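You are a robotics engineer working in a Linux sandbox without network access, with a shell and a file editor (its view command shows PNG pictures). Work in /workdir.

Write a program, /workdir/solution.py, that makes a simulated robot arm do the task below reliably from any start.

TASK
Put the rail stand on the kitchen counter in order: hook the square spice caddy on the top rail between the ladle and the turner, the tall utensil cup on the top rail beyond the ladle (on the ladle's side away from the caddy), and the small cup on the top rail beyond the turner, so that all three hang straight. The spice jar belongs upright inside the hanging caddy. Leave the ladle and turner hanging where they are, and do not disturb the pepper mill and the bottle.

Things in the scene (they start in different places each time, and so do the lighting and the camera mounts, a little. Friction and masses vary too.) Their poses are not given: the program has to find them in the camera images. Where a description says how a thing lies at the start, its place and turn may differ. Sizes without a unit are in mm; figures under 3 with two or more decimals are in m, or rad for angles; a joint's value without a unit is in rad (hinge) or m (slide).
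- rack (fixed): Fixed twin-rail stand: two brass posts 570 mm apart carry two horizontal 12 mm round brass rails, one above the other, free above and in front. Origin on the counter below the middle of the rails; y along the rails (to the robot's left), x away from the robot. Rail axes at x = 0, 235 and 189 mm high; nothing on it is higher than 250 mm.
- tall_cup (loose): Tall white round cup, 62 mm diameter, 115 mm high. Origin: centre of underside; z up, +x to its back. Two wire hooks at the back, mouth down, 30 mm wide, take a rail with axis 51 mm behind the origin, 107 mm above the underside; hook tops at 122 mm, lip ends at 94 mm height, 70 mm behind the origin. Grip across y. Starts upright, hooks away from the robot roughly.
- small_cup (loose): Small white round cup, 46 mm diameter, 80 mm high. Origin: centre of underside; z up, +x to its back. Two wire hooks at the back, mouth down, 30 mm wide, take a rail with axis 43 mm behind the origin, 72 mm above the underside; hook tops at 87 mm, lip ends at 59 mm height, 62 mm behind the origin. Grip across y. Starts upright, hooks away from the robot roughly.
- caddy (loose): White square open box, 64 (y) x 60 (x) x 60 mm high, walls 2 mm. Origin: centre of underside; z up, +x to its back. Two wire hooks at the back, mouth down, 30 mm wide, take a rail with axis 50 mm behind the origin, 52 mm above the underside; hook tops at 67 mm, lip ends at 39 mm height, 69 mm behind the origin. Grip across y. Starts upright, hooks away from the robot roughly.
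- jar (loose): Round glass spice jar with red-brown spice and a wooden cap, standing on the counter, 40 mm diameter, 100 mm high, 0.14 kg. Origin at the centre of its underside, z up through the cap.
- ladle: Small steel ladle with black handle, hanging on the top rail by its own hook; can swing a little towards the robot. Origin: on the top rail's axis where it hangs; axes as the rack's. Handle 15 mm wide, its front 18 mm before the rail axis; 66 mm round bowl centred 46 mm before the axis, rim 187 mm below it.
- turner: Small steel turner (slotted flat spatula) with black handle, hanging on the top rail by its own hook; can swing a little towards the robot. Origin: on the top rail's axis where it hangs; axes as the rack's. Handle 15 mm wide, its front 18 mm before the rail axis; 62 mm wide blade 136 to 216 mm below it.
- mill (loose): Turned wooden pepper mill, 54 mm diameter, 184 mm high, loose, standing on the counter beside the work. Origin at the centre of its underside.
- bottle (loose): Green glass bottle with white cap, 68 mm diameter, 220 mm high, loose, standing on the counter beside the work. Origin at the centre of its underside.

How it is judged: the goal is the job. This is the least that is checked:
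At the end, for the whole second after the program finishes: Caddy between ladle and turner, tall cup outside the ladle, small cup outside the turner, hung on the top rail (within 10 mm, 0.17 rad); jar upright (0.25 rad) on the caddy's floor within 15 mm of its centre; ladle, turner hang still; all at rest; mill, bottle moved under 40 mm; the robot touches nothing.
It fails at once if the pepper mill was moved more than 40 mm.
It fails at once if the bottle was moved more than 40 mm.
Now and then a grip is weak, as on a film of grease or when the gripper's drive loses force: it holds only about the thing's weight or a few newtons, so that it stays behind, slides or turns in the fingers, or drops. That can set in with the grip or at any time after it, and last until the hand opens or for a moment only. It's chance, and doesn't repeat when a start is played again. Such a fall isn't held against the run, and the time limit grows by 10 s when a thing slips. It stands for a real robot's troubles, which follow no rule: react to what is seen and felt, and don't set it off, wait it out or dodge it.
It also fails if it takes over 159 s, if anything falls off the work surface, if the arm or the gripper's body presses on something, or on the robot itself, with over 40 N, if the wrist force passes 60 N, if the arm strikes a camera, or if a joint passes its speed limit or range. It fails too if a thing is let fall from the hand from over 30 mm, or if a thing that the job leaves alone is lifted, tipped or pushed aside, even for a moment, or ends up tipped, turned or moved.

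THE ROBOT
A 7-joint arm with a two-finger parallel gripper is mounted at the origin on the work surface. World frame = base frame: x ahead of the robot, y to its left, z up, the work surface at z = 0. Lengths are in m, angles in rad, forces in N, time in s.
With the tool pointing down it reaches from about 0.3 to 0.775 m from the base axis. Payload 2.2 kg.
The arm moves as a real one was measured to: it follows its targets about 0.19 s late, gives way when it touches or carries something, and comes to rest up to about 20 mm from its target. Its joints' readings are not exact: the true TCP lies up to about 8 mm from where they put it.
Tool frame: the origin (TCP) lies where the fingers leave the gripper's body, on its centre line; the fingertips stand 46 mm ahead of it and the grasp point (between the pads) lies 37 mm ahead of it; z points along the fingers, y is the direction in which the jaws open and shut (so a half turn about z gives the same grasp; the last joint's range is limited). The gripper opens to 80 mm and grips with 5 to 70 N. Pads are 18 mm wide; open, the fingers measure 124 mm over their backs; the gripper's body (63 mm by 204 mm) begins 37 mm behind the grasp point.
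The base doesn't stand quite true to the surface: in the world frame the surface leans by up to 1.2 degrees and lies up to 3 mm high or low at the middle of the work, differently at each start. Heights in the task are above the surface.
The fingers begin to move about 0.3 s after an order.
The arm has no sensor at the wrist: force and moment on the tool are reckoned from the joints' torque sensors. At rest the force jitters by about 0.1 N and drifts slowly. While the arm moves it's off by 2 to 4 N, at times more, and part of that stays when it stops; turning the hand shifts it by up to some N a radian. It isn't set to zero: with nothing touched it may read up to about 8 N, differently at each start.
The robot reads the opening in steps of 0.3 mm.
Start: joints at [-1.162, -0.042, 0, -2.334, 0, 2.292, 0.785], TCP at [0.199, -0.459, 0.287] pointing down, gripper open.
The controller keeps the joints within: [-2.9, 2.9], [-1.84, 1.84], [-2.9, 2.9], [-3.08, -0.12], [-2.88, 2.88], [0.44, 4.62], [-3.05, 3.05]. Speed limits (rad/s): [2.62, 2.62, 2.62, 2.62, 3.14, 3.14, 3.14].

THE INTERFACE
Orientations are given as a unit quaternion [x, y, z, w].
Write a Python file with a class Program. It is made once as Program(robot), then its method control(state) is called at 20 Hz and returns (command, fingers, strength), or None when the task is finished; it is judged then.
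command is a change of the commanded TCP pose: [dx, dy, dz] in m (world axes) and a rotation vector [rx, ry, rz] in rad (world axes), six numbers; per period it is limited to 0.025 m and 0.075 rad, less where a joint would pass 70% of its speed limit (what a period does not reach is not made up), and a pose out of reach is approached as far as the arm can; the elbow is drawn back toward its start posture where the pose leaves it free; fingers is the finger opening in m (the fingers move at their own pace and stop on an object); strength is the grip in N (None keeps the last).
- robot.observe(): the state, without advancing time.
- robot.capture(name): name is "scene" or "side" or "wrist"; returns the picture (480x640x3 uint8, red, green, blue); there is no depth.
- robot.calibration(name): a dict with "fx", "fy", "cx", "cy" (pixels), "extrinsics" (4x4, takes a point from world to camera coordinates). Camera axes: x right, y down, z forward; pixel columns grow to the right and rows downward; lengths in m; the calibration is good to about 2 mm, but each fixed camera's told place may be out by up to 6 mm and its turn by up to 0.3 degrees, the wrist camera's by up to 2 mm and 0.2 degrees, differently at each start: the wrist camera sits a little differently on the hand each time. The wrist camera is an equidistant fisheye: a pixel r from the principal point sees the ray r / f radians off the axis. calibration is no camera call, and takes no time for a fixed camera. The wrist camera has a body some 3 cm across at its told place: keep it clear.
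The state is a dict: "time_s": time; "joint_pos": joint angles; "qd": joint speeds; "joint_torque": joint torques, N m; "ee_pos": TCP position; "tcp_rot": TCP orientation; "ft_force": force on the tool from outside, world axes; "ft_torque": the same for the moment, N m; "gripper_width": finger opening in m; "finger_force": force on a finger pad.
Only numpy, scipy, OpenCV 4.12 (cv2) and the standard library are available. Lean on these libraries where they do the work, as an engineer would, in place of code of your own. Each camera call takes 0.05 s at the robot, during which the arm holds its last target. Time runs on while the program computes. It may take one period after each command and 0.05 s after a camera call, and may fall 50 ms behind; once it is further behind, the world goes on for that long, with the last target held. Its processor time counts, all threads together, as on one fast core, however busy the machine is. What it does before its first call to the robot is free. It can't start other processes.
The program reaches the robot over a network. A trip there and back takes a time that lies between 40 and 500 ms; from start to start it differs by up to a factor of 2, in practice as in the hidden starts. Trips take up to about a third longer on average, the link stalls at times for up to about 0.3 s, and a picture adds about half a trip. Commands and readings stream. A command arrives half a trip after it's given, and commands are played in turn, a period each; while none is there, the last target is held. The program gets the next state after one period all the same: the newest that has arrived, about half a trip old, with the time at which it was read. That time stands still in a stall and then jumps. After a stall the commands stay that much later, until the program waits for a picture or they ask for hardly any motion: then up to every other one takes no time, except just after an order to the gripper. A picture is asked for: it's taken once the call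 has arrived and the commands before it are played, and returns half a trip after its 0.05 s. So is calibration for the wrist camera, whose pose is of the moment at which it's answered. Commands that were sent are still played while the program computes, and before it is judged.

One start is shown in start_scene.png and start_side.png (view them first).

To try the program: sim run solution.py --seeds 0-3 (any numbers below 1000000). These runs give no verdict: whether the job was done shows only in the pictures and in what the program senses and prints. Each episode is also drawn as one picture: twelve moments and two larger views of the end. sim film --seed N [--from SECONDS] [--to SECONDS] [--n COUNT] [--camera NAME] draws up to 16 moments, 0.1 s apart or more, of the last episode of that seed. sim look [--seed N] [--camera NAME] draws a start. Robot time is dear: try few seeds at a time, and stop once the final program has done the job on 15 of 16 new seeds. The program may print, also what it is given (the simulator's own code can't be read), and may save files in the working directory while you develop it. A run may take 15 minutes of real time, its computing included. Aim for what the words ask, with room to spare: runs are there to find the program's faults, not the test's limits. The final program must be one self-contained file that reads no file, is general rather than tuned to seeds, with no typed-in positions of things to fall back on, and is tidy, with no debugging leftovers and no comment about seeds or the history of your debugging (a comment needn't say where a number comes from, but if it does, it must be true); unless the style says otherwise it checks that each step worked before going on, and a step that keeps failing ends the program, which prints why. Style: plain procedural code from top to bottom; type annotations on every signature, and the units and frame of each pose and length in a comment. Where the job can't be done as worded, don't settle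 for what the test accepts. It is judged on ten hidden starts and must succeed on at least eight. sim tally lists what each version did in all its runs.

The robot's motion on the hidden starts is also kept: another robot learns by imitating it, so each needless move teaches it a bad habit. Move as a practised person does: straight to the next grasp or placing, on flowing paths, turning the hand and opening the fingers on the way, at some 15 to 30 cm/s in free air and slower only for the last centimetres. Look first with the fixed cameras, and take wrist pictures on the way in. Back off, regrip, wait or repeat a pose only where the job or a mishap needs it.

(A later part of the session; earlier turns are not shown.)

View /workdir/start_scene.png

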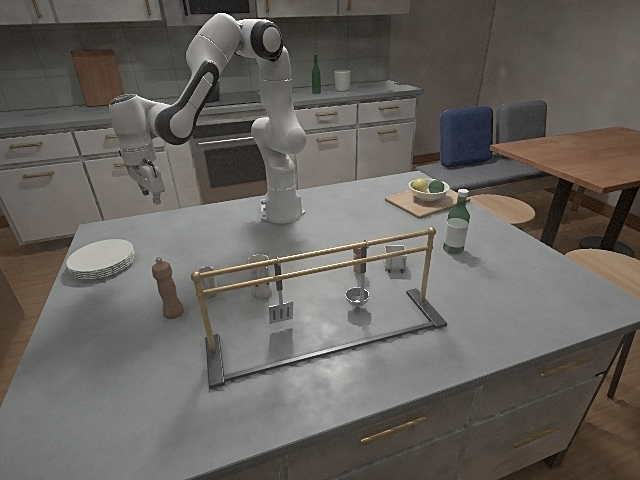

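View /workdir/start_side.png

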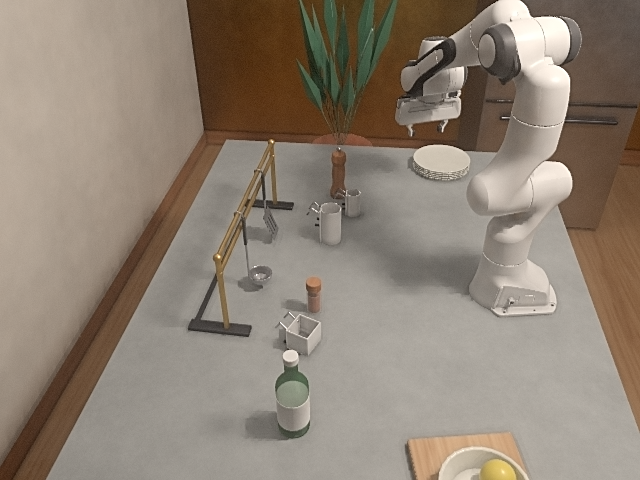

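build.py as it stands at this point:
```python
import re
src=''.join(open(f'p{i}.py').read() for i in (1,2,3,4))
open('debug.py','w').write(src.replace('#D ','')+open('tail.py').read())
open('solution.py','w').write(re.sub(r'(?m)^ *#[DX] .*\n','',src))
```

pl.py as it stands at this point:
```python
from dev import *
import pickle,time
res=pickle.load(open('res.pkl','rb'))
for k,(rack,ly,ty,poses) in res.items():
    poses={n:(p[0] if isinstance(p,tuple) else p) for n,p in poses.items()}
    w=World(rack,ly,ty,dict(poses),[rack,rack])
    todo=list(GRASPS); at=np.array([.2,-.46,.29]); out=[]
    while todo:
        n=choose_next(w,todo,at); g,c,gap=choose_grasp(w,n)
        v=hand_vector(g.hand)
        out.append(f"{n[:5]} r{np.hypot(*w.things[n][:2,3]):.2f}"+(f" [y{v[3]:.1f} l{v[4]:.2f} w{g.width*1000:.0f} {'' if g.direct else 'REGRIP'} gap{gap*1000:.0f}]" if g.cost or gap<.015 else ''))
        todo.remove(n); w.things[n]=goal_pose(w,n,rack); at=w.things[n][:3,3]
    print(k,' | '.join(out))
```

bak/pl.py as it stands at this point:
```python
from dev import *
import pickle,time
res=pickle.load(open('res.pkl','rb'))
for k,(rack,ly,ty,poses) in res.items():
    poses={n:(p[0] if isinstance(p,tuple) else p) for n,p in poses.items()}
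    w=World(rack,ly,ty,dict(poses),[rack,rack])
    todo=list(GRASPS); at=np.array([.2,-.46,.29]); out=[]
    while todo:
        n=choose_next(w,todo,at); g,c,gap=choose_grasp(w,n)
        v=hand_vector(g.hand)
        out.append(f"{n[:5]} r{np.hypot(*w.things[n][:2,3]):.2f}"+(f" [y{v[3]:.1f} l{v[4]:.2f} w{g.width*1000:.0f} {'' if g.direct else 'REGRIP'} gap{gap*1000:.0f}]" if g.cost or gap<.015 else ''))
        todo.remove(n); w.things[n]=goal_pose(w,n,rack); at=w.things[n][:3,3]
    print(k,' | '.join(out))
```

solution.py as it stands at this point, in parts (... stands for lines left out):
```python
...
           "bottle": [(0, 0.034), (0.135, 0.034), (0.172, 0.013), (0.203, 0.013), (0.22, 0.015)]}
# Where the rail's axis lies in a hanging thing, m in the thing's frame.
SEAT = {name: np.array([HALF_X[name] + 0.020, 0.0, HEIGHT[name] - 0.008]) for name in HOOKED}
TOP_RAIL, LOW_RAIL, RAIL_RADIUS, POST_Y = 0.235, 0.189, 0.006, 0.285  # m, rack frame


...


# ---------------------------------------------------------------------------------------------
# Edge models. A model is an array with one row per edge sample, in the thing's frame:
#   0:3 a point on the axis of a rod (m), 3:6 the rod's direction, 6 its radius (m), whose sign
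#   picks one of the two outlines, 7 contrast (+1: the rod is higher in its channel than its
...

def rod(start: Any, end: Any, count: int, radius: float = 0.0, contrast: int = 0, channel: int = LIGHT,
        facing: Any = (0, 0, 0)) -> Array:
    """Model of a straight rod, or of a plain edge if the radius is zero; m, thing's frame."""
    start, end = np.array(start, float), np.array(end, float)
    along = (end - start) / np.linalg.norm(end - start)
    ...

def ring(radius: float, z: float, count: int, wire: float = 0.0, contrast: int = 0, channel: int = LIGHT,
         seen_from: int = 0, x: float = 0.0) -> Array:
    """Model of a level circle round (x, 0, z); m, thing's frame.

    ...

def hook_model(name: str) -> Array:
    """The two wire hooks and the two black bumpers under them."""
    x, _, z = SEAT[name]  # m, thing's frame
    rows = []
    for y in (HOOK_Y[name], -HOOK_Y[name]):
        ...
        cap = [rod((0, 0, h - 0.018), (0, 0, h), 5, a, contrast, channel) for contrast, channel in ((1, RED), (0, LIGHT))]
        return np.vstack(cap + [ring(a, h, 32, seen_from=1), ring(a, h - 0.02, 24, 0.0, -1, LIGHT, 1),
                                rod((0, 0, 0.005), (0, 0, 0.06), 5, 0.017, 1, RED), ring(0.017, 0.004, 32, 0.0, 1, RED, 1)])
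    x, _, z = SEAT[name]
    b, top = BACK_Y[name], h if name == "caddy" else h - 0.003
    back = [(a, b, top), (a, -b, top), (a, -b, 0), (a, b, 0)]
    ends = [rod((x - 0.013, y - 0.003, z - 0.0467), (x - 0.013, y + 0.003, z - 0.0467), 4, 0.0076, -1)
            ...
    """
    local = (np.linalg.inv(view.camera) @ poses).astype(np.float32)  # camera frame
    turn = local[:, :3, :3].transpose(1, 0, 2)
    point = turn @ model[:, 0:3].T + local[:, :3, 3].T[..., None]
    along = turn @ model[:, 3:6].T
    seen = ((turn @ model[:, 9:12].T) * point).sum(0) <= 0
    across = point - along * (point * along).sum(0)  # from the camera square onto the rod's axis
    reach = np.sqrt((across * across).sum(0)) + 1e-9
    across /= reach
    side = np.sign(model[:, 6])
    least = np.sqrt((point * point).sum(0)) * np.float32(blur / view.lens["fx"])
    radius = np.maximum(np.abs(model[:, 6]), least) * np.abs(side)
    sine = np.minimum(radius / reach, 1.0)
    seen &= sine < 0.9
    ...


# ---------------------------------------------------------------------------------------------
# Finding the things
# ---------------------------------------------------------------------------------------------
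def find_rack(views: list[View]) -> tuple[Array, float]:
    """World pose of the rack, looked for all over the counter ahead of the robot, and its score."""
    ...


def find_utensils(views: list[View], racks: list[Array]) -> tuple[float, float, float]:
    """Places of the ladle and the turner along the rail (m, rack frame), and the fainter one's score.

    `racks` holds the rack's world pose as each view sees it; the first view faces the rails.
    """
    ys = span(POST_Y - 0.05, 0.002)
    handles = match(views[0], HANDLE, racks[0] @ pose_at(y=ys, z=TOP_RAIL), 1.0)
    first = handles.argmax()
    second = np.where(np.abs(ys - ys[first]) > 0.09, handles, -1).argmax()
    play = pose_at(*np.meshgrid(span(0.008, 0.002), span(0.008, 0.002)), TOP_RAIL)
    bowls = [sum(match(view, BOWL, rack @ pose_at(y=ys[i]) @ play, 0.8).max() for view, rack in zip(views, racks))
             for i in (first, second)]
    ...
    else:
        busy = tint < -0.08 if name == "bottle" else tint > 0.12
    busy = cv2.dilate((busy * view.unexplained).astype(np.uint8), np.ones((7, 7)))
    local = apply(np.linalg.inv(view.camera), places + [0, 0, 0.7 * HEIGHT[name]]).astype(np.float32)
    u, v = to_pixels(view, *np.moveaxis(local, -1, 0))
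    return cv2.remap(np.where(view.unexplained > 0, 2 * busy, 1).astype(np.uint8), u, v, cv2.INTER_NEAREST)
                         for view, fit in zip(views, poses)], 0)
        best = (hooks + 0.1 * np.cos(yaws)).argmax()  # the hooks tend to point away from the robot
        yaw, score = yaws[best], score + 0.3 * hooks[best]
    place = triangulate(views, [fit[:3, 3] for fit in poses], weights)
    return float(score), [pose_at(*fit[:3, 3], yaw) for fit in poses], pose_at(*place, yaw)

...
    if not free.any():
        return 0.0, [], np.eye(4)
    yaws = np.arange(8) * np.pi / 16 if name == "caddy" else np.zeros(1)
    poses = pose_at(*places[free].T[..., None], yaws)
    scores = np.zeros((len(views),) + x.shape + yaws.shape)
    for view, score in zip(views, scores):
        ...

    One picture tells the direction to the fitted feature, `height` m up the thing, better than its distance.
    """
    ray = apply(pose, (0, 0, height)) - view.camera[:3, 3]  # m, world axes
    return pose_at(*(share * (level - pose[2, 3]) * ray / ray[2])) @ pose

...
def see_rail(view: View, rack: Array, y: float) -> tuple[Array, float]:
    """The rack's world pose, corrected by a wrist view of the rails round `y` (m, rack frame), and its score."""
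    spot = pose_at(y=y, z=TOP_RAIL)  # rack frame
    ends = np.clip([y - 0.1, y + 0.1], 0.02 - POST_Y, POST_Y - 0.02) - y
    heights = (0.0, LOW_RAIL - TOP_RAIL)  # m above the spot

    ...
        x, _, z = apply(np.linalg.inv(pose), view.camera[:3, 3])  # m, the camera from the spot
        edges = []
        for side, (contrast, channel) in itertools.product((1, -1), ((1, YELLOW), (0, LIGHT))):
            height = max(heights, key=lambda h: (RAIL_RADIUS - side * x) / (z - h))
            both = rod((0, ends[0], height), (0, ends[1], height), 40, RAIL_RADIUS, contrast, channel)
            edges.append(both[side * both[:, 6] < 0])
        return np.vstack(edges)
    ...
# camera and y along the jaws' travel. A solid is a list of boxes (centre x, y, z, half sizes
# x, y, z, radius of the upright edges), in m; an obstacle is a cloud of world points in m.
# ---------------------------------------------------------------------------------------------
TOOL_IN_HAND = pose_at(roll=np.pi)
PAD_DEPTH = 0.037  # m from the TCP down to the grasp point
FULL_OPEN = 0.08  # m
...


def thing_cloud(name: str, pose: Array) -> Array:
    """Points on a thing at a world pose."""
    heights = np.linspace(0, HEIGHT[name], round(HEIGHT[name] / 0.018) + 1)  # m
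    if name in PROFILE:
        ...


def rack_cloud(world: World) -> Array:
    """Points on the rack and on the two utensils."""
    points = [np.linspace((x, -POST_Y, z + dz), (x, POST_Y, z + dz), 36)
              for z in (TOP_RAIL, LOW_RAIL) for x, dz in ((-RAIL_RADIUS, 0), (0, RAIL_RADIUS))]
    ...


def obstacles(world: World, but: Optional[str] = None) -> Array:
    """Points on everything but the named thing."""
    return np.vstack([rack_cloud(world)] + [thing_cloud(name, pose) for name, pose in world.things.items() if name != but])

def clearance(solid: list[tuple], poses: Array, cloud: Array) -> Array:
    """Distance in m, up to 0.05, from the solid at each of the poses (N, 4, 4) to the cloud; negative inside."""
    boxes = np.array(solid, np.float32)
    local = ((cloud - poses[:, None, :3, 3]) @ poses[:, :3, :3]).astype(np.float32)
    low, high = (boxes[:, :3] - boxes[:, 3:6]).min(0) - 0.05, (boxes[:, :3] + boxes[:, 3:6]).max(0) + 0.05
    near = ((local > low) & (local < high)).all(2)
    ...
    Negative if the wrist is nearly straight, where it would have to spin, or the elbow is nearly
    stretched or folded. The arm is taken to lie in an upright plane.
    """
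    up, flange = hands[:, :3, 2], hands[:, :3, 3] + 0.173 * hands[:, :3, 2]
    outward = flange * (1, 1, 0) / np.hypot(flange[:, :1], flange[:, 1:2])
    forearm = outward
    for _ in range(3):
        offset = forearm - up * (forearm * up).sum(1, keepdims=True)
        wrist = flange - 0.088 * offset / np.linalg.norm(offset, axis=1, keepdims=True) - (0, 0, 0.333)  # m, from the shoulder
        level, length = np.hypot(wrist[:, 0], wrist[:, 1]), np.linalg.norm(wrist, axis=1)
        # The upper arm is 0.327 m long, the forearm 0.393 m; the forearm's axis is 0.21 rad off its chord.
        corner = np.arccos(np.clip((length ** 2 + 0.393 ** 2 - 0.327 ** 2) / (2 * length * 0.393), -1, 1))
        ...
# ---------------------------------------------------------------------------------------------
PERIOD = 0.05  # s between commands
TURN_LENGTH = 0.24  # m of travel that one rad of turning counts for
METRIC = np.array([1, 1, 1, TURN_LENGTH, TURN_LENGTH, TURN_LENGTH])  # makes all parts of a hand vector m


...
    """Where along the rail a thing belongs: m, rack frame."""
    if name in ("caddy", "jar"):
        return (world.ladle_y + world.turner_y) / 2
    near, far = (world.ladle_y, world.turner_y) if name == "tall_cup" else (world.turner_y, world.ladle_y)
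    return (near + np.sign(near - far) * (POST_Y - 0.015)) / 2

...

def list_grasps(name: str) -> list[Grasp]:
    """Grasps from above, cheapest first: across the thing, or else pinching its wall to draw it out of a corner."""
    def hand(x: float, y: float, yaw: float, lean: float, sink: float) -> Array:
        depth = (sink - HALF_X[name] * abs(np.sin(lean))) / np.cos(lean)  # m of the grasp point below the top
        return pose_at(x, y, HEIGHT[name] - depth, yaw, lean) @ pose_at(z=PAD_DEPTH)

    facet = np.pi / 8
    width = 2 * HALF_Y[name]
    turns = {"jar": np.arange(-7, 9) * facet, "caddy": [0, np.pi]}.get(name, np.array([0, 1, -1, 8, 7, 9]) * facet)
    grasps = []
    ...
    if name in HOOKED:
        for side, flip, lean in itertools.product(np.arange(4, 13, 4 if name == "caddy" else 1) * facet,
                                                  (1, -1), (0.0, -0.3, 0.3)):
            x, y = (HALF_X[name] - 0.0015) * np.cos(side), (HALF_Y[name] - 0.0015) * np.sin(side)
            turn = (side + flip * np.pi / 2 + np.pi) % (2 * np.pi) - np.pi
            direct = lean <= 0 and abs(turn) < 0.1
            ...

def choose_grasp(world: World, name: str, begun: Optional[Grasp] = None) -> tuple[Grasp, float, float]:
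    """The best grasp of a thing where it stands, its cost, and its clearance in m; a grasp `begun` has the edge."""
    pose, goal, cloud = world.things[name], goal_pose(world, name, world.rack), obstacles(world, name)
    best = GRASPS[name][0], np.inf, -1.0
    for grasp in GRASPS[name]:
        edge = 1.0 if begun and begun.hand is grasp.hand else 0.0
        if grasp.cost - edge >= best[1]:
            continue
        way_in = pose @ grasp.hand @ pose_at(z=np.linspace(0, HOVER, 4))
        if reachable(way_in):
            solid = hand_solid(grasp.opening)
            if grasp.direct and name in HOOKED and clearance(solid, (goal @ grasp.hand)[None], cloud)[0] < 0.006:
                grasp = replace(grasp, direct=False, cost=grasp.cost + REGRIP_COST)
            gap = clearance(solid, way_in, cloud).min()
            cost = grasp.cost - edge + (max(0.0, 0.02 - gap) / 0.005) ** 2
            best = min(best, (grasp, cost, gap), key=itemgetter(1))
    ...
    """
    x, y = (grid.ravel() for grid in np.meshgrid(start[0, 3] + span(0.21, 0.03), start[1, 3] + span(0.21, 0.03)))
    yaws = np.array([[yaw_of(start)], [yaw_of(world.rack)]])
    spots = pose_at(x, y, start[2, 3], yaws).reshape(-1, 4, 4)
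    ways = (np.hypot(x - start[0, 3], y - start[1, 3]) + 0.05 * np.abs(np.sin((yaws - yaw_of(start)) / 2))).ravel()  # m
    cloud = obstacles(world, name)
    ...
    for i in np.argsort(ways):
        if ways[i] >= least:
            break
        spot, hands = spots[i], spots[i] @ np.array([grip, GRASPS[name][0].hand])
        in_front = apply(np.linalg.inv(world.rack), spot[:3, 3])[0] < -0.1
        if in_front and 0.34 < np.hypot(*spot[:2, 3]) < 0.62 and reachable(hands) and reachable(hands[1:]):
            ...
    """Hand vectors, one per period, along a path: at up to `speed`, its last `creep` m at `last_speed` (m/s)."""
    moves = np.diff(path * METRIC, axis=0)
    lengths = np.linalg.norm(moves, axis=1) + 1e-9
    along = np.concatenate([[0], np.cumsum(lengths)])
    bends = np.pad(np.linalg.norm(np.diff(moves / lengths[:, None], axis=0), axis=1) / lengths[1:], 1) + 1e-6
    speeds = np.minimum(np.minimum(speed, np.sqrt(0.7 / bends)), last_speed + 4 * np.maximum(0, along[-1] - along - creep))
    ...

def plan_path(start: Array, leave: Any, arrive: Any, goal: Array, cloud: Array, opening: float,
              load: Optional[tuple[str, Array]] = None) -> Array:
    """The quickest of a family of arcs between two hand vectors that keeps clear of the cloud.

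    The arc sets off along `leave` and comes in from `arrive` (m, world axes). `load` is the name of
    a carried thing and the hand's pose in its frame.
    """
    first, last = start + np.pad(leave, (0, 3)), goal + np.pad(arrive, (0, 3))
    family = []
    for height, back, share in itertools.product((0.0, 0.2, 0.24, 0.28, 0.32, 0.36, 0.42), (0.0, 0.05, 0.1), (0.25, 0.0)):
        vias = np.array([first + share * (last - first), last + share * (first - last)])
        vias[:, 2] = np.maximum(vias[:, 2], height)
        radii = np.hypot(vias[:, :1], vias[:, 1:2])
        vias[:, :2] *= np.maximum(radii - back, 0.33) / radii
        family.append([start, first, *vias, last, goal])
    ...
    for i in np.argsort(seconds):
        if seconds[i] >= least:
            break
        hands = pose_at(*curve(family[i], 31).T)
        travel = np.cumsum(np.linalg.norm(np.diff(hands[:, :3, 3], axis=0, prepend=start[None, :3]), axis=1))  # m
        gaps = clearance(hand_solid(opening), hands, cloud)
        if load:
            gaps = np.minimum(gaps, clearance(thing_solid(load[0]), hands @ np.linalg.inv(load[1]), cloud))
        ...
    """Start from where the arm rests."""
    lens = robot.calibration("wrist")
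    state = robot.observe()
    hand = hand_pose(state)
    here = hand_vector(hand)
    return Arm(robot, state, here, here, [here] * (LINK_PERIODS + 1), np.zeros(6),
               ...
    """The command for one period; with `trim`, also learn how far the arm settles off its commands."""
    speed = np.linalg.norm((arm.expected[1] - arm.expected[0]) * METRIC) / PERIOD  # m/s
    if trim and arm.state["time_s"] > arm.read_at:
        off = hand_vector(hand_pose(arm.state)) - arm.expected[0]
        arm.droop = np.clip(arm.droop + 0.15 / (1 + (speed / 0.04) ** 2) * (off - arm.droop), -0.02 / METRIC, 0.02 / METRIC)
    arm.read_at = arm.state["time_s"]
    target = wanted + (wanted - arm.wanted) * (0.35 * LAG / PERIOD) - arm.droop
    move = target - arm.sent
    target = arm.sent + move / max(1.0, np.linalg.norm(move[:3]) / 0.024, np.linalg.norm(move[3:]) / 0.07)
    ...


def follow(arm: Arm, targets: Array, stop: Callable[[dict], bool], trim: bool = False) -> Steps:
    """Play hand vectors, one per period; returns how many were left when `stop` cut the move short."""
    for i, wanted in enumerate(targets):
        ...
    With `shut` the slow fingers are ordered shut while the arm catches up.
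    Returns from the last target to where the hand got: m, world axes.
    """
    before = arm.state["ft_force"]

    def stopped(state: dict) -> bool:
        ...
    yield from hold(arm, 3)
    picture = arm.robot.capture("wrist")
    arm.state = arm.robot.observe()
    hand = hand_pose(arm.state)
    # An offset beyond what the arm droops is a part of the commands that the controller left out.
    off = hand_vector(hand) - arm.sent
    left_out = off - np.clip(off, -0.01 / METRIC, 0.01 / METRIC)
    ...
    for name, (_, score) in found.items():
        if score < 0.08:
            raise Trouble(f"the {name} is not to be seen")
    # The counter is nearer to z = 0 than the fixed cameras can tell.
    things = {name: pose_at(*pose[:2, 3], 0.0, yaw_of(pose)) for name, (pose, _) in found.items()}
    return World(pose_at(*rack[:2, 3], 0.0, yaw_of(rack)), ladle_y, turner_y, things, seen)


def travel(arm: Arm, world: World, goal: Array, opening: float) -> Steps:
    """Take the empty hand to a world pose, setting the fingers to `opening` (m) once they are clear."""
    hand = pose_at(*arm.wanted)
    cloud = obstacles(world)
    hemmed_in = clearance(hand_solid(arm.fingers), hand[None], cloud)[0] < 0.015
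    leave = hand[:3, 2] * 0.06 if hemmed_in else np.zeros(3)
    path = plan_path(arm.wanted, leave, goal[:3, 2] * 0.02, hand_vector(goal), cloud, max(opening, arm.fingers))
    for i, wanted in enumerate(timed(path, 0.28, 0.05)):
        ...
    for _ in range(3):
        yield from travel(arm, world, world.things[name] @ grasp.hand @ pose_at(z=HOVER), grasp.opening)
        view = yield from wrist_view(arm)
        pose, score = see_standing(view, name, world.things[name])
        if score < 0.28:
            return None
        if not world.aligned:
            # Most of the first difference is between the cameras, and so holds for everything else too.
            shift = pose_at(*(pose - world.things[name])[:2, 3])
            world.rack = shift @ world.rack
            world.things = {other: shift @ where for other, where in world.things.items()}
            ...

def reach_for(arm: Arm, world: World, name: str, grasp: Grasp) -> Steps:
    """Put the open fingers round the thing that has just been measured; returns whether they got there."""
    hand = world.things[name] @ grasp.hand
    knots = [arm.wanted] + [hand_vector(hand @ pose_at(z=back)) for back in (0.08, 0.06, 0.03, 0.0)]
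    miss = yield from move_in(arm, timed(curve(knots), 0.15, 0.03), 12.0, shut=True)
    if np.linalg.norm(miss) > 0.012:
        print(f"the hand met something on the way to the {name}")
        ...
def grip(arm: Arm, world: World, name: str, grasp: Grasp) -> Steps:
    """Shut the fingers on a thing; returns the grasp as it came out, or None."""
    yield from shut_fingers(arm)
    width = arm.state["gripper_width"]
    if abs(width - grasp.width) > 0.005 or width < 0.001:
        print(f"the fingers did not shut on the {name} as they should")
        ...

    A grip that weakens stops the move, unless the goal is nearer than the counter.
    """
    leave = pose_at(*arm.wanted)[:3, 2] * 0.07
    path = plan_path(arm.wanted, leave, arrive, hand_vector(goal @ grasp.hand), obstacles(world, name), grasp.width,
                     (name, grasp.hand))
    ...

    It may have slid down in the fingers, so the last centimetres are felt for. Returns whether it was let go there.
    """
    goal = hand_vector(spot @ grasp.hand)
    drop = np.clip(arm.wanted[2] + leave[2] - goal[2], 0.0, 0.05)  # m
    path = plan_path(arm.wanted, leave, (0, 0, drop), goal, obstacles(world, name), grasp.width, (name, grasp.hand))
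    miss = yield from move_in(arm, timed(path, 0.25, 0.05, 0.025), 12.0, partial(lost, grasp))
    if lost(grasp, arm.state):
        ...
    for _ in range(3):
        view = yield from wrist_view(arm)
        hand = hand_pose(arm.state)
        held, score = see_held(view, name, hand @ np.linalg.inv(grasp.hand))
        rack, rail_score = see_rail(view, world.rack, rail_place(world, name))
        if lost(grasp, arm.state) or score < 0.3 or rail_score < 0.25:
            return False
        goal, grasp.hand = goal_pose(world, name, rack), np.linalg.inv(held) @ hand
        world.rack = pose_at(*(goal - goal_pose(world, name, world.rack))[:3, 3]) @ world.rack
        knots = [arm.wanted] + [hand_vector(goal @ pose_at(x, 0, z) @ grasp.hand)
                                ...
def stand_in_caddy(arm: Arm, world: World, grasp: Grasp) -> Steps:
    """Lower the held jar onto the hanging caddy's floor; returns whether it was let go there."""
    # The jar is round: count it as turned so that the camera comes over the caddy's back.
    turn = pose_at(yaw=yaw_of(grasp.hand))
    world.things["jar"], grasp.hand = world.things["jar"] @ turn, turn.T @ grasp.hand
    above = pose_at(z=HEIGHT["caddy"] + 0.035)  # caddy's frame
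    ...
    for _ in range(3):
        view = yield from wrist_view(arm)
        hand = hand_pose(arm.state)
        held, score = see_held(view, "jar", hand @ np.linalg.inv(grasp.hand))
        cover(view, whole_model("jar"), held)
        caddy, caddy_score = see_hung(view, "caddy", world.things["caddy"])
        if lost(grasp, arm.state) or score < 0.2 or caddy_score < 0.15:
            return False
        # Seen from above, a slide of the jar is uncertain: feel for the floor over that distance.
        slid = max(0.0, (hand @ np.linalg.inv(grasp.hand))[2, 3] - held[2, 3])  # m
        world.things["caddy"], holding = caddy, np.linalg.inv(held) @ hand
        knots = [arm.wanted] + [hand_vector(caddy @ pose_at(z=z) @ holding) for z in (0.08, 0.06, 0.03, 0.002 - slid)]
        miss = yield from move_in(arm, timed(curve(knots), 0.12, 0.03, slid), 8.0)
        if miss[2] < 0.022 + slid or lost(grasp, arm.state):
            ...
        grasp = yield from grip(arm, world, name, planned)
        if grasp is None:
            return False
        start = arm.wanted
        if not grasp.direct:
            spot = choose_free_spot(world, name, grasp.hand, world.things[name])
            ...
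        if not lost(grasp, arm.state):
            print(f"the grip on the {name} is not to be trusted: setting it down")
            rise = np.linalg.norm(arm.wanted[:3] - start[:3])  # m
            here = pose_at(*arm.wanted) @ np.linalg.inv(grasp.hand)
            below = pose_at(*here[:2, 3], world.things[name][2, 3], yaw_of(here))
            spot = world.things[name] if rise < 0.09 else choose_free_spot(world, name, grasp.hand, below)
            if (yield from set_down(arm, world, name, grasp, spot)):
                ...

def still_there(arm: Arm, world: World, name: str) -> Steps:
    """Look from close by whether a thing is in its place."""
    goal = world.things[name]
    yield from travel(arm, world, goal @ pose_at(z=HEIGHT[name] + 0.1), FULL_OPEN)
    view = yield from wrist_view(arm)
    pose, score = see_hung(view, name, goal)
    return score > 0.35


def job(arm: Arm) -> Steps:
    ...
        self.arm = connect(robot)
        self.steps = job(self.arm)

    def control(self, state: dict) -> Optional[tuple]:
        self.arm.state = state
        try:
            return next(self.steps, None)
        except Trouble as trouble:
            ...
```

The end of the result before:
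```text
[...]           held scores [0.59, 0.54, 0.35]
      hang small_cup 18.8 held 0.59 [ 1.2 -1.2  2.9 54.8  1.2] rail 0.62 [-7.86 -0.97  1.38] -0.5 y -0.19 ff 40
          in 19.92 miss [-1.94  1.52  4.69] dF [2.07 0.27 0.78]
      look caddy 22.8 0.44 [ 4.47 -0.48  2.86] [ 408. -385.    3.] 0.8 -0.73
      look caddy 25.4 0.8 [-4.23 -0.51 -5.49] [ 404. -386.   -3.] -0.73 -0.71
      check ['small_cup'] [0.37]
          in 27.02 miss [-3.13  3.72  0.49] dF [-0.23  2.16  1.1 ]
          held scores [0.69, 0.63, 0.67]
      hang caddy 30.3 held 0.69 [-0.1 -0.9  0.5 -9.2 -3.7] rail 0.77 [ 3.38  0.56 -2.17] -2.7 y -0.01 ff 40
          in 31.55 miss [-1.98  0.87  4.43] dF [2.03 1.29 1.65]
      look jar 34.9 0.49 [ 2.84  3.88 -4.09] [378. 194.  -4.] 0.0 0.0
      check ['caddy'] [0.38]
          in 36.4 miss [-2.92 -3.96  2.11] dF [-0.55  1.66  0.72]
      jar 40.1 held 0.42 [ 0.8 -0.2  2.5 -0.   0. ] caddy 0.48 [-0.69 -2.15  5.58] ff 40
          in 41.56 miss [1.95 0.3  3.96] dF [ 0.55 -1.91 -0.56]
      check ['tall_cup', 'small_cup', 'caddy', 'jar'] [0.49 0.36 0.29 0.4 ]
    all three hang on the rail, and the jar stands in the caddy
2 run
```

```bash
cd /workdir && grep -h "  jar .*caddy" rec/*.txt | sed 's/.*caddy//' | tr '\n' ';'; cat > inj_tail.py <<'E'

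Outer=Program
_carry=carry
INJ={'n':None,'t':0,'done':set()}
def carry(arm,world,name,grasp,goal,arrive):
    if name not in INJ['done'] and name in ('caddy','small_cup'): INJ['n']=name; INJ['p']=arm.wanted[:3].copy(); INJ['w']=grasp.width
    return (yield from _carry(arm,world,name,grasp,goal,arrive))
class Program(Outer):
    def control(s,st):
        c=Outer.control(s,st)
        if c and INJ['n'] and np.linalg.norm(s.arm.wanted[:2]-INJ['p'][:2])>0.012:
            INJ['done'].add(INJ['n']); INJ['n']=None; INJ['t']=6; print('INJECT',st['time_s'])
        if c and INJ['t']>0:
            INJ['t']-=1; c=(c[0],min(.08,INJ['w']+.008),c[2])
        return c
E
python3 build.py; cat debug.py inj_tail.py > inject.py; sim run inject.py --seeds 104 | grep -v "REC\|printed"
```

```text
 0.55 [-0.42 -1.14 -4.19] ff 40; 0.53 [ 0.15 -1.81 -0.24] ff 40; 0.61 [-0.47 -4.1   3.74] ff 40; 0.35 [-8.11 -9.21 -1.69] ff 40; 0.47 [ 1.85 -3.7   0.  ] ff 40; 0.48 [-0.69 -2.15  5.58] ff 40; 0.47 [-1.73 -6.09 -0.09] ff 43; 0.61 [-0.12 -3.04  4.19] ff 40; 0.48 [ 0.72 -0.03  6.78] ff 40; 0.44 [-1.52 -2.16  0.23] ff 40; 0.54 [-0.58 -2.66  2.76] ff 40; 0.41 [ -4.51  -4.91 -10.95] ff 40; 0.51 [ 0.66 -2.42  6.72] ff 40; 0.55 [-1.92 -3.02  6.28] ff 40; 0.44 [ 0.47 -1.41  5.25] ff 40; 0.4 [ 3.26 -3.18  5.96] ff 40; 0.57 [-1.78 -2.6   4.88] ff 40; 0.45 [-2.57 -4.89  8.23] ff 40; 0.03 [-5.59 20.65 -3.88]; 0.46 [-3.03 -5.45 -7.67] ff 40;seed 104: ran (48.68 s, 3.7 s of it while the program computed)
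  peaks (forces smoothed over 0.04 s; joint_speed as a share of its limit): {'wrist_N': 8.83, 'joint_speed': 0.33}
      look tall_cup 4.8 0.72 [ 5.79 -6.34 -0.17] [ 434. -383.   -0.] -0.24 -0.28
          in 5.97 miss [-3.72  2.07  5.29] dF [-0.54  1.79 -1.65]
          gripped 6.66 0.0622 40 [-0.65 -0.35 -0.26]
          held scores [0.67, 0.71, 0.29]
      hang tall_cup 10.7 held 0.67 [  0.3   1.3   0.6 -15.4  20.3] rail 0.71 [ 5.92 -0.48 -0.39] -0.4 y 0.19 ff 40
          in 11.93 miss [-2.48 -3.04  5.95] dF [ 0.46 -0.26  0.92]
      look caddy 15.4 0.85 [3.   6.15 1.95] [494. -30.   2.] 0.61 0.63
      check ['tall_cup'] [0.36]
          in 17.1 miss [-4.69  1.11  3.29] dF [-0.21  0.28 -0.75]
          gripped 17.71 0.0638 40 [-0.94  0.62  1.61]
    INJECT 18.2583
    the grip on the caddy is not to be trusted: setting it down
          set down 18.84 [0.49 0.03 0.  ] [160.  38.  -8. 320.] 0.0
          in 19.29 miss [ 39.76  11.47 164.43] dF [ 0.95 -1.14  0.97]
    the caddy slipped out of the fingers
          at 19.29 [0.53 0.04 0.24] [ 0.49 -0.03  0.07]
    looking for the caddy
      search caddy 0.4840912332847005 [ 0.5   0.02 -0.  ]
      look caddy 23.5 0.71 [10.81  0.41  3.23] [513.  25.   3.] 0.19 0.2
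          in 24.75 miss [-3.81  0.29  4.08] dF [-0.14 -0.77 -0.78]
          gripped 25.41 0.0638 40 [0.31 0.4  0.29]
      hang caddy 27.5 held 0.73 [-2.3  0.8 -1.3 -4.5 -3. ] rail 0.77 [-1.14  0.08 -0.61] -1.0 y 0.01 ff 40
          in 28.72 miss [-2.95 -0.46  4.19] dF [2.   0.69 0.67]
      look jar 31.4 0.4 [1.99 8.9  0.56] [487. 201.   1.] 0.0 0.0
      check ['caddy'] [0.35]
          in 32.88 miss [-1.81 -3.15  4.04] dF [0.38 0.54 0.36]
          gripped 33.61 0.0387 40 [ 0.71 -1.52  1.35]
          held scores [0.46, 0.32, 0.25]
      jar 36.2 held 0.46 [-1.2  0.8  2.1  0.   0. ] caddy 0.51 [-0.8  -3.43  5.19] ff 40
          in 37.57 miss [2.49 0.23 3.21] dF [ 1.5   0.44 -1.05]
      look small_cup 41.1 0.81 [ 4.39 15.81  4.46] [438. 334.   4.] 0.84 0.86
      check ['jar'] [0.52]
          in 42.73 miss [-2.06 -2.61  4.9 ] dF [-0.06  0.59  2.58]
          gripped 43.48 0.0458 40 [ 0.1  -0.86  1.81]
    INJECT 43.8833
    the grip on the small_cup is not to be trusted: setting it down
          set down 44.49 [0.43 0.23 0.  ] [ 96.  50. -20. 367.] 0.0
          in 44.98 miss [ 13.46 -14.47  99.35] dF [ 0.95 -1.3  -0.07]
    the small_cup slipped out of the fingers
          at 44.98 [0.45 0.21 0.2 ] [0.44 0.33 0.1 ]
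    looking for the small_cup
      search small_cup 0.17322236678206965 [ 0.38 -0.17 -0.  ]
    stopped: the small_cup is nowhere to be seen standing
seed 104 drawn, picture: /workdir/pics/film_52_104.png
1 run
```

View /workdir/pics/film_52_104.png

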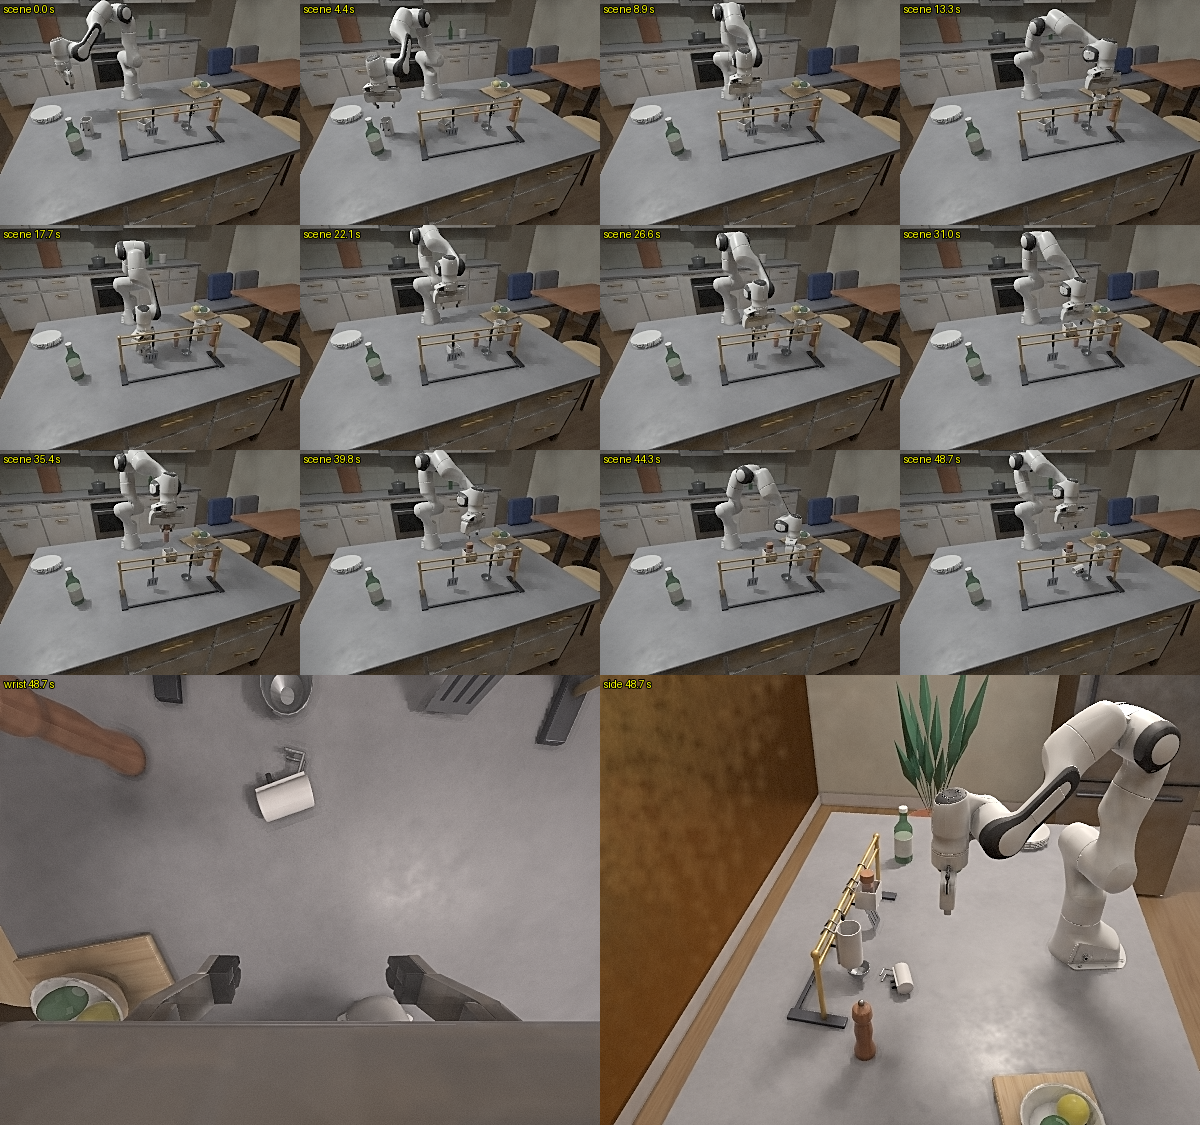

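```bash
cd /workdir && python3 - <<'E'
def sub(f,*pairs):
    s=open(f).read()
    for a,b in pairs:
        assert a in s,(f,a)
        s=s.replace(a,b)
    open(f,'w').write(s)
sub('p4.py',
('''        world.things["caddy"], holding = caddy, np.linalg.inv(held) @ hand
''','''        caddy = world.things["caddy"] = temper(view, caddy, HEIGHT["caddy"], world.things["caddy"][2, 3], 0.6)
        holding = np.linalg.inv(held) @ hand  # jar's frame
'''))
sub('p2.py',
('''            height = max(heights, key=lambda h: (RAIL_RADIUS - side * x) / (z - h))
''','''            height = heights[np.argmax((RAIL_RADIUS - side * x) / (z - np.array(heights)))]
'''))
E
python3 build.py; awk 'length>120{print FILENAME":"FNR": "$0}' solution.py; python3 -m pyflakes solution.py 2>&1 | head; python3 - <<'E'
import ast,re
s=open('/workdir/solution.py').read(); t=ast.parse(s)
for n in ast.walk(t):
    if isinstance(n,ast.FunctionDef):
        a=n.args
        if n.returns is None or any(x.annotation is None and x.arg!='self' for x in a.args+([a.kwarg] if a.kwarg else [])): print('ann',n.name)
        if len(re.findall(r'\b'+n.name+r'\b',s))<2: print('unused',n.name)
        st={x.id for x in ast.walk(n) if isinstance(x,ast.Name) and isinstance(x.ctx,ast.Store)}|{x.arg for x in a.args}
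        ld={x.id for x in ast.walk(n) if isinstance(x,ast.Name) and isinstance(x.ctx,ast.Load)}
        if st-ld-{'_'}: print(n.name,st-ld-{'_'})
for m in re.findall(r'(?m)^([A-Z_, ]+) =',s):
    for k in m.split(', '):
        if len(re.findall(r'\b'+k+r'\b',s))<2: print('unused',k)
E
```

```text
solution.py:137:         cap = [rod((0, 0, h - 0.018), (0, 0, h), 5, a, contrast, channel) for contrast, channel in ((1, RED), (0, LIGHT))]
solution.py:139:                                 rod((0, 0, 0.005), (0, 0, 0.06), 5, 0.017, 1, RED), ring(0.017, 0.004, 32, 0.0, 1, RED, 1)])
solution.py:314:     rack = peaks(views, rack_model(6), pose_at(0.65), 4.0, x=span(0.15, 0.015), y=span(0.2, 0.02), yaw=span(0.4, 0.05))[0]
solution.py:515:         pose = peaks([view], outline(pose), pose, 2.5, x=span(0.005, 0.0005), z=span(0.012, 0.004), yaw=span(0.01, 0.01))[0]
solution.py:519:     pose, _ = polish([replace(view, knee=0.2, slopes={})], outline(pose), pose, 1.2, x=0.0002, z=0.002, yaw=0.002, roll=0.005)
solution.py:625:     return np.vstack([rack_cloud(world)] + [thing_cloud(name, pose) for name, pose in world.things.items() if name != but])
solution.py:662:         wrist = flange - 0.088 * offset / np.linalg.norm(offset, axis=1, keepdims=True) - (0, 0, 0.333)  # m, from the shoulder
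solution.py:808:     speeds = np.minimum(np.minimum(speed, np.sqrt(0.7 / bends)), last_speed + 4 * np.maximum(0, along[-1] - along - creep))
solution.py:826:     for height, back, share in itertools.product((0.0, 0.2, 0.24, 0.28, 0.32, 0.36, 0.42), (0.0, 0.05, 0.1), (0.25, 0.0)):
solution.py:907:         arm.droop = np.clip(arm.droop + 0.15 / (1 + (speed / 0.04) ** 2) * (off - arm.droop), -0.02 / METRIC, 0.02 / METRIC)
still_there {'pose'}
unused __init__
unused control
```

```bash
cd /workdir && python3 - <<'E'
def sub(f,*pairs):
    s=open(f).read()
    for a,b in pairs:
        assert s.count(a)>=1,(f,a)
        s=s.replace(a,b)
    open(f,'w').write(s)
def note(f,*pairs):
    L=open(f).read().split('\n')
    for start,c in pairs:
        hit=[i for i,l in enumerate(L) if l.strip().startswith(start) and '  # ' not in l]
        assert hit,(f,start)
        for i in hit: L[i]+='  # '+c
    open(f,'w').write('\n'.join(L))
sub('p1.py',
('''        cap = [rod((0, 0, h - 0.018), (0, 0, h), 5, a, contrast, channel) for contrast, channel in ((1, RED), (0, LIGHT))]
        return np.vstack(cap + [ring(a, h, 32, seen_from=1), ring(a, h - 0.02, 24, 0.0, -1, LIGHT, 1),
                                rod((0, 0, 0.005), (0, 0, 0.06), 5, 0.017, 1, RED), ring(0.017, 0.004, 32, 0.0, 1, RED, 1)])
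''','''        cap = [rod((0, 0, h - 0.018), (0, 0, h), 5, a, 1, RED), rod((0, 0, h - 0.018), (0, 0, h), 5, a),
               ring(a, h, 32, seen_from=1), ring(a, h - 0.02, 24, 0.0, -1, LIGHT, 1)]
        spice = [rod((0, 0, 0.005), (0, 0, 0.06), 5, 0.017, 1, RED), ring(0.017, 0.004, 32, 0.0, 1, RED, 1)]
        return np.vstack(cap + spice)
'''),
('# Edge models. A model is an array with one row per edge sample, in the thing\'s frame:','# Edge models, in m in the thing\'s own frame. A model is an array with one row per edge sample:'))
note('p1.py',('x, _, z = SEAT[name]','m, thing\'s frame'),('b, top = BACK_Y','m'),
('point = turn @ model','m, camera frame'),('reach = np.sqrt((across','m'),('least = np.sqrt((point','m: the blur at that distance'),('radius = np.maximum(np.abs(model','m'))
sub('p2.py',
('''    rack = peaks(views, rack_model(6), pose_at(0.65), 4.0, x=span(0.15, 0.015), y=span(0.2, 0.02), yaw=span(0.4, 0.05))[0]
''','''    ahead = pose_at(0.65)  # middle of the searched area; world frame
    rack = peaks(views, rack_model(6), ahead, 4.0, x=span(0.15, 0.015), y=span(0.2, 0.02), yaw=span(0.4, 0.05))[0]
'''),
('''        pose = peaks([view], outline(pose), pose, 2.5, x=span(0.005, 0.0005), z=span(0.012, 0.004), yaw=span(0.01, 0.01))[0]
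''','''        pose = peaks([view], outline(pose), pose, 2.5, x=span(0.005, 0.0005), z=span(0.012, 0.004),
                     yaw=span(0.01, 0.01))[0]
'''),
('''    pose, _ = polish([replace(view, knee=0.2, slopes={})], outline(pose), pose, 1.2, x=0.0002, z=0.002, yaw=0.002, roll=0.005)
''','''    sharp = replace(view, knee=0.2, slopes={})
    pose, _ = polish([sharp], outline(pose), pose, 1.2, x=0.0002, z=0.002, yaw=0.002, roll=0.005)
'''),
('# Finding the things\n','# Finding the things. Fitted poses are in the world frame; the offsets searched (x, y, z in m;\n# yaw, pitch, roll in rad) are in the frame of the pose that the search starts from.\n'))
note('p2.py',('ys = span(POST_Y','m, rack frame'),('play = pose_at(','rack frame'),('place = triangulate','m, world'),
('ends = np.clip([y','m along the rail from the spot'),('poses = pose_at(*places[free]','world frame'))
sub('p2.py',('''    local = apply(np.linalg.inv(view.camera), places + [0, 0, 0.7 * HEIGHT[name]]).astype(np.float32)''','''    local = apply(np.linalg.inv(view.camera), places + [0, 0, 0.7 * HEIGHT[name]]).astype(np.float32)  # m, camera frame'''))
sub('p3.py',
('''    return np.vstack([rack_cloud(world)] + [thing_cloud(name, pose) for name, pose in world.things.items() if name != but])
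''','''    clouds = [thing_cloud(name, pose) for name, pose in world.things.items() if name != but]
    return np.vstack([rack_cloud(world)] + clouds)
'''),
('''    up, flange = hands[:, :3, 2], hands[:, :3, 3] + 0.173 * hands[:, :3, 2]
''','''    up = hands[:, :3, 2]
    flange = hands[:, :3, 3] + 0.173 * up - (0, 0, 0.333)  # m from the shoulder, world axes
'''),
('''keepdims=True) - (0, 0, 0.333)  # m, from the shoulder''','''keepdims=True)  # m from the shoulder'''),
('''    speeds = np.minimum(np.minimum(speed, np.sqrt(0.7 / bends)), last_speed + 4 * np.maximum(0, along[-1] - along - creep))
''','''    braking = last_speed + 4 * np.maximum(0, along[-1] - along - creep)  # m/s
    speeds = np.minimum(np.minimum(speed, np.sqrt(0.7 / bends)), braking)
'''),
('''    for height, back, share in itertools.product((0.0, 0.2, 0.24, 0.28, 0.32, 0.36, 0.42), (0.0, 0.05, 0.1), (0.25, 0.0)):
''','''    heights, backs = (0.0, 0.2, 0.24, 0.28, 0.32, 0.36, 0.42), (0.0, 0.05, 0.1)  # m: world z, and toward the base
    for height, back, share in itertools.product(heights, backs, (0.25, 0.0)):
'''),
('"""Points on a thing at a world pose."""','"""Points (m, world) on a thing at a world pose."""'),
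('"""Points on the rack and on the two utensils."""','"""Points (m, world) on the rack and on the two utensils."""'),
('"""Points on everything but the named thing."""','"""Points (m, world) on everything but the named thing."""'),
('''sink: float) -> Array:
''','''sink: float) -> Array:
        """Pose of the hand in the thing's frame, the grasp point over (x, y) and up to `sink` deep; m and rad."""
'''),
('''    pose, goal, cloud = world.things[name], goal_pose(world, name, world.rack), obstacles(world, name)
''','''    pose, goal = world.things[name], goal_pose(world, name, world.rack)  # world frame
    cloud = obstacles(world, name)
'''))
note('p3.py',('TOOL_IN_HAND =','pose of the tool frame in the hand frame'),('local = ((cloud',"m, solid's frame"),
('facet = np.pi','rad between two sides of a cup'),('width = 2 * HALF_Y','m'),('way_in = pose @','world frame'),
('gap = clearance(solid, way_in','m'),('spots = pose_at(x, y','world frame'),('spot, hands = spots','world frame'),
('along = np.concatenate','m'),('first, last = start +','hand vectors'),('hands = pose_at(*curve','world frame'),
('gaps = clearance(hand_solid(opening)','m'),('x, y = (HALF_X[name] - 0.0015)','m, on the wall'),('radii = np.hypot(vias','m from the base axis'),
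('near, far = (world','m') if False else ('level, length = np.hypot','m'))
sub('p4.py',
('''        arm.droop = np.clip(arm.droop + 0.15 / (1 + (speed / 0.04) ** 2) * (off - arm.droop), -0.02 / METRIC, 0.02 / METRIC)
''','''        gain = 0.15 / (1 + (speed / 0.04) ** 2)
        arm.droop = np.clip(arm.droop + gain * (off - arm.droop), -0.02 / METRIC, 0.02 / METRIC)
'''),
('''    pose, score = see_hung(view, name, goal)
    #D print('  still there',name,score,(pose-goal)[:3,3]*1000); SHOW(view,name,pose)
    return score > 0.35''','''    _, score = see_hung(view, name, goal)
    #D print('  still there',name,score,(_-goal)[:3,3]*1000); SHOW(view,name,_)
    return score > 0.35'''),
('''# The job
''','''# The job. Poses are in the world frame and lengths in m, unless a comment says otherwise.
'''),
('''    def control(self, state: dict) -> Optional[tuple]:
''','''    def control(self, state: dict) -> Optional[tuple]:
        """The next command, or None when the job is done or cannot go on."""
'''),
("    # The counter is nearer to z = 0 than the fixed cameras can tell.\n","    # The counter is nearer to z = 0 than the fixed cameras can tell.\n"))
note('p4.py',('hand = hand_pose(','world frame'),('target = wanted + (wanted','hand vector'),('off = hand_vector(','hand vector'),
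('hand = pose_at(*arm.wanted)','world frame'),('leave = hand[:3, 2]','m, world axes'),('shift = pose_at(*(pose','world frame'),
('hand = world.things[name] @ grasp.hand','world frame'),('width = arm.state["gripper_width"]','m'),('leave = pose_at(*arm.wanted)','m, world axes'),
('goal = hand_vector(spot','hand vector'),('miss = yield from move_in','m, world axes'),('turn = pose_at(yaw=yaw_of(grasp',"jar's frame"),
('start = arm.wanted','hand vector'),('here = pose_at(*arm.wanted) @','the thing, world frame'),('below = pose_at(*here','world frame'),
('goal = world.things[name]','world frame'),('before = arm.state["ft_force"]','N, world axes'),('goal, grasp.hand = goal_pose',"world frame; thing's frame"),
('held, score = see_held','world frame'),('rack, rail_score','world frame'),('caddy, caddy_score','world frame'),('pose, score = see_standing','world frame'))
E
python3 build.py; awk 'length>120{print FILENAME":"FNR": "$0}' solution.py; export OMP_NUM_THREADS=1; python3 pl.py | head -8
```

```text
0 tall_ r0.51 | small r0.53 | caddy r0.45 | jar r0.43
1 caddy r0.51 | jar r0.42 | tall_ r0.54 | small r0.60 [y5.9 l-0.50 w46 REGRIP gap20]
2 small r0.52 | caddy r0.59 [y0.0 l0.00 w64  gap14] | jar r0.50 | tall_ r0.51 [y6.3 l-0.25 w62  gap25]
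3 tall_ r0.48 | caddy r0.58 [y0.0 l0.00 w3  gap17] | small r0.45 | jar r0.50
4 small r0.51 | caddy r0.55 | jar r0.45 | tall_ r0.68 [y0.4 l0.00 w62  gap18]
5 caddy r0.49 | tall_ r0.53 | jar r0.58 | small r0.53
6 small r0.67 [y0.4 l0.00 w46  gap10] | caddy r0.54 | tall_ r0.53 | jar r0.42
7 caddy r0.51 | tall_ r0.48 | jar r0.54 | small r0.54 [y0.4 l0.00 w46  gap18]
```

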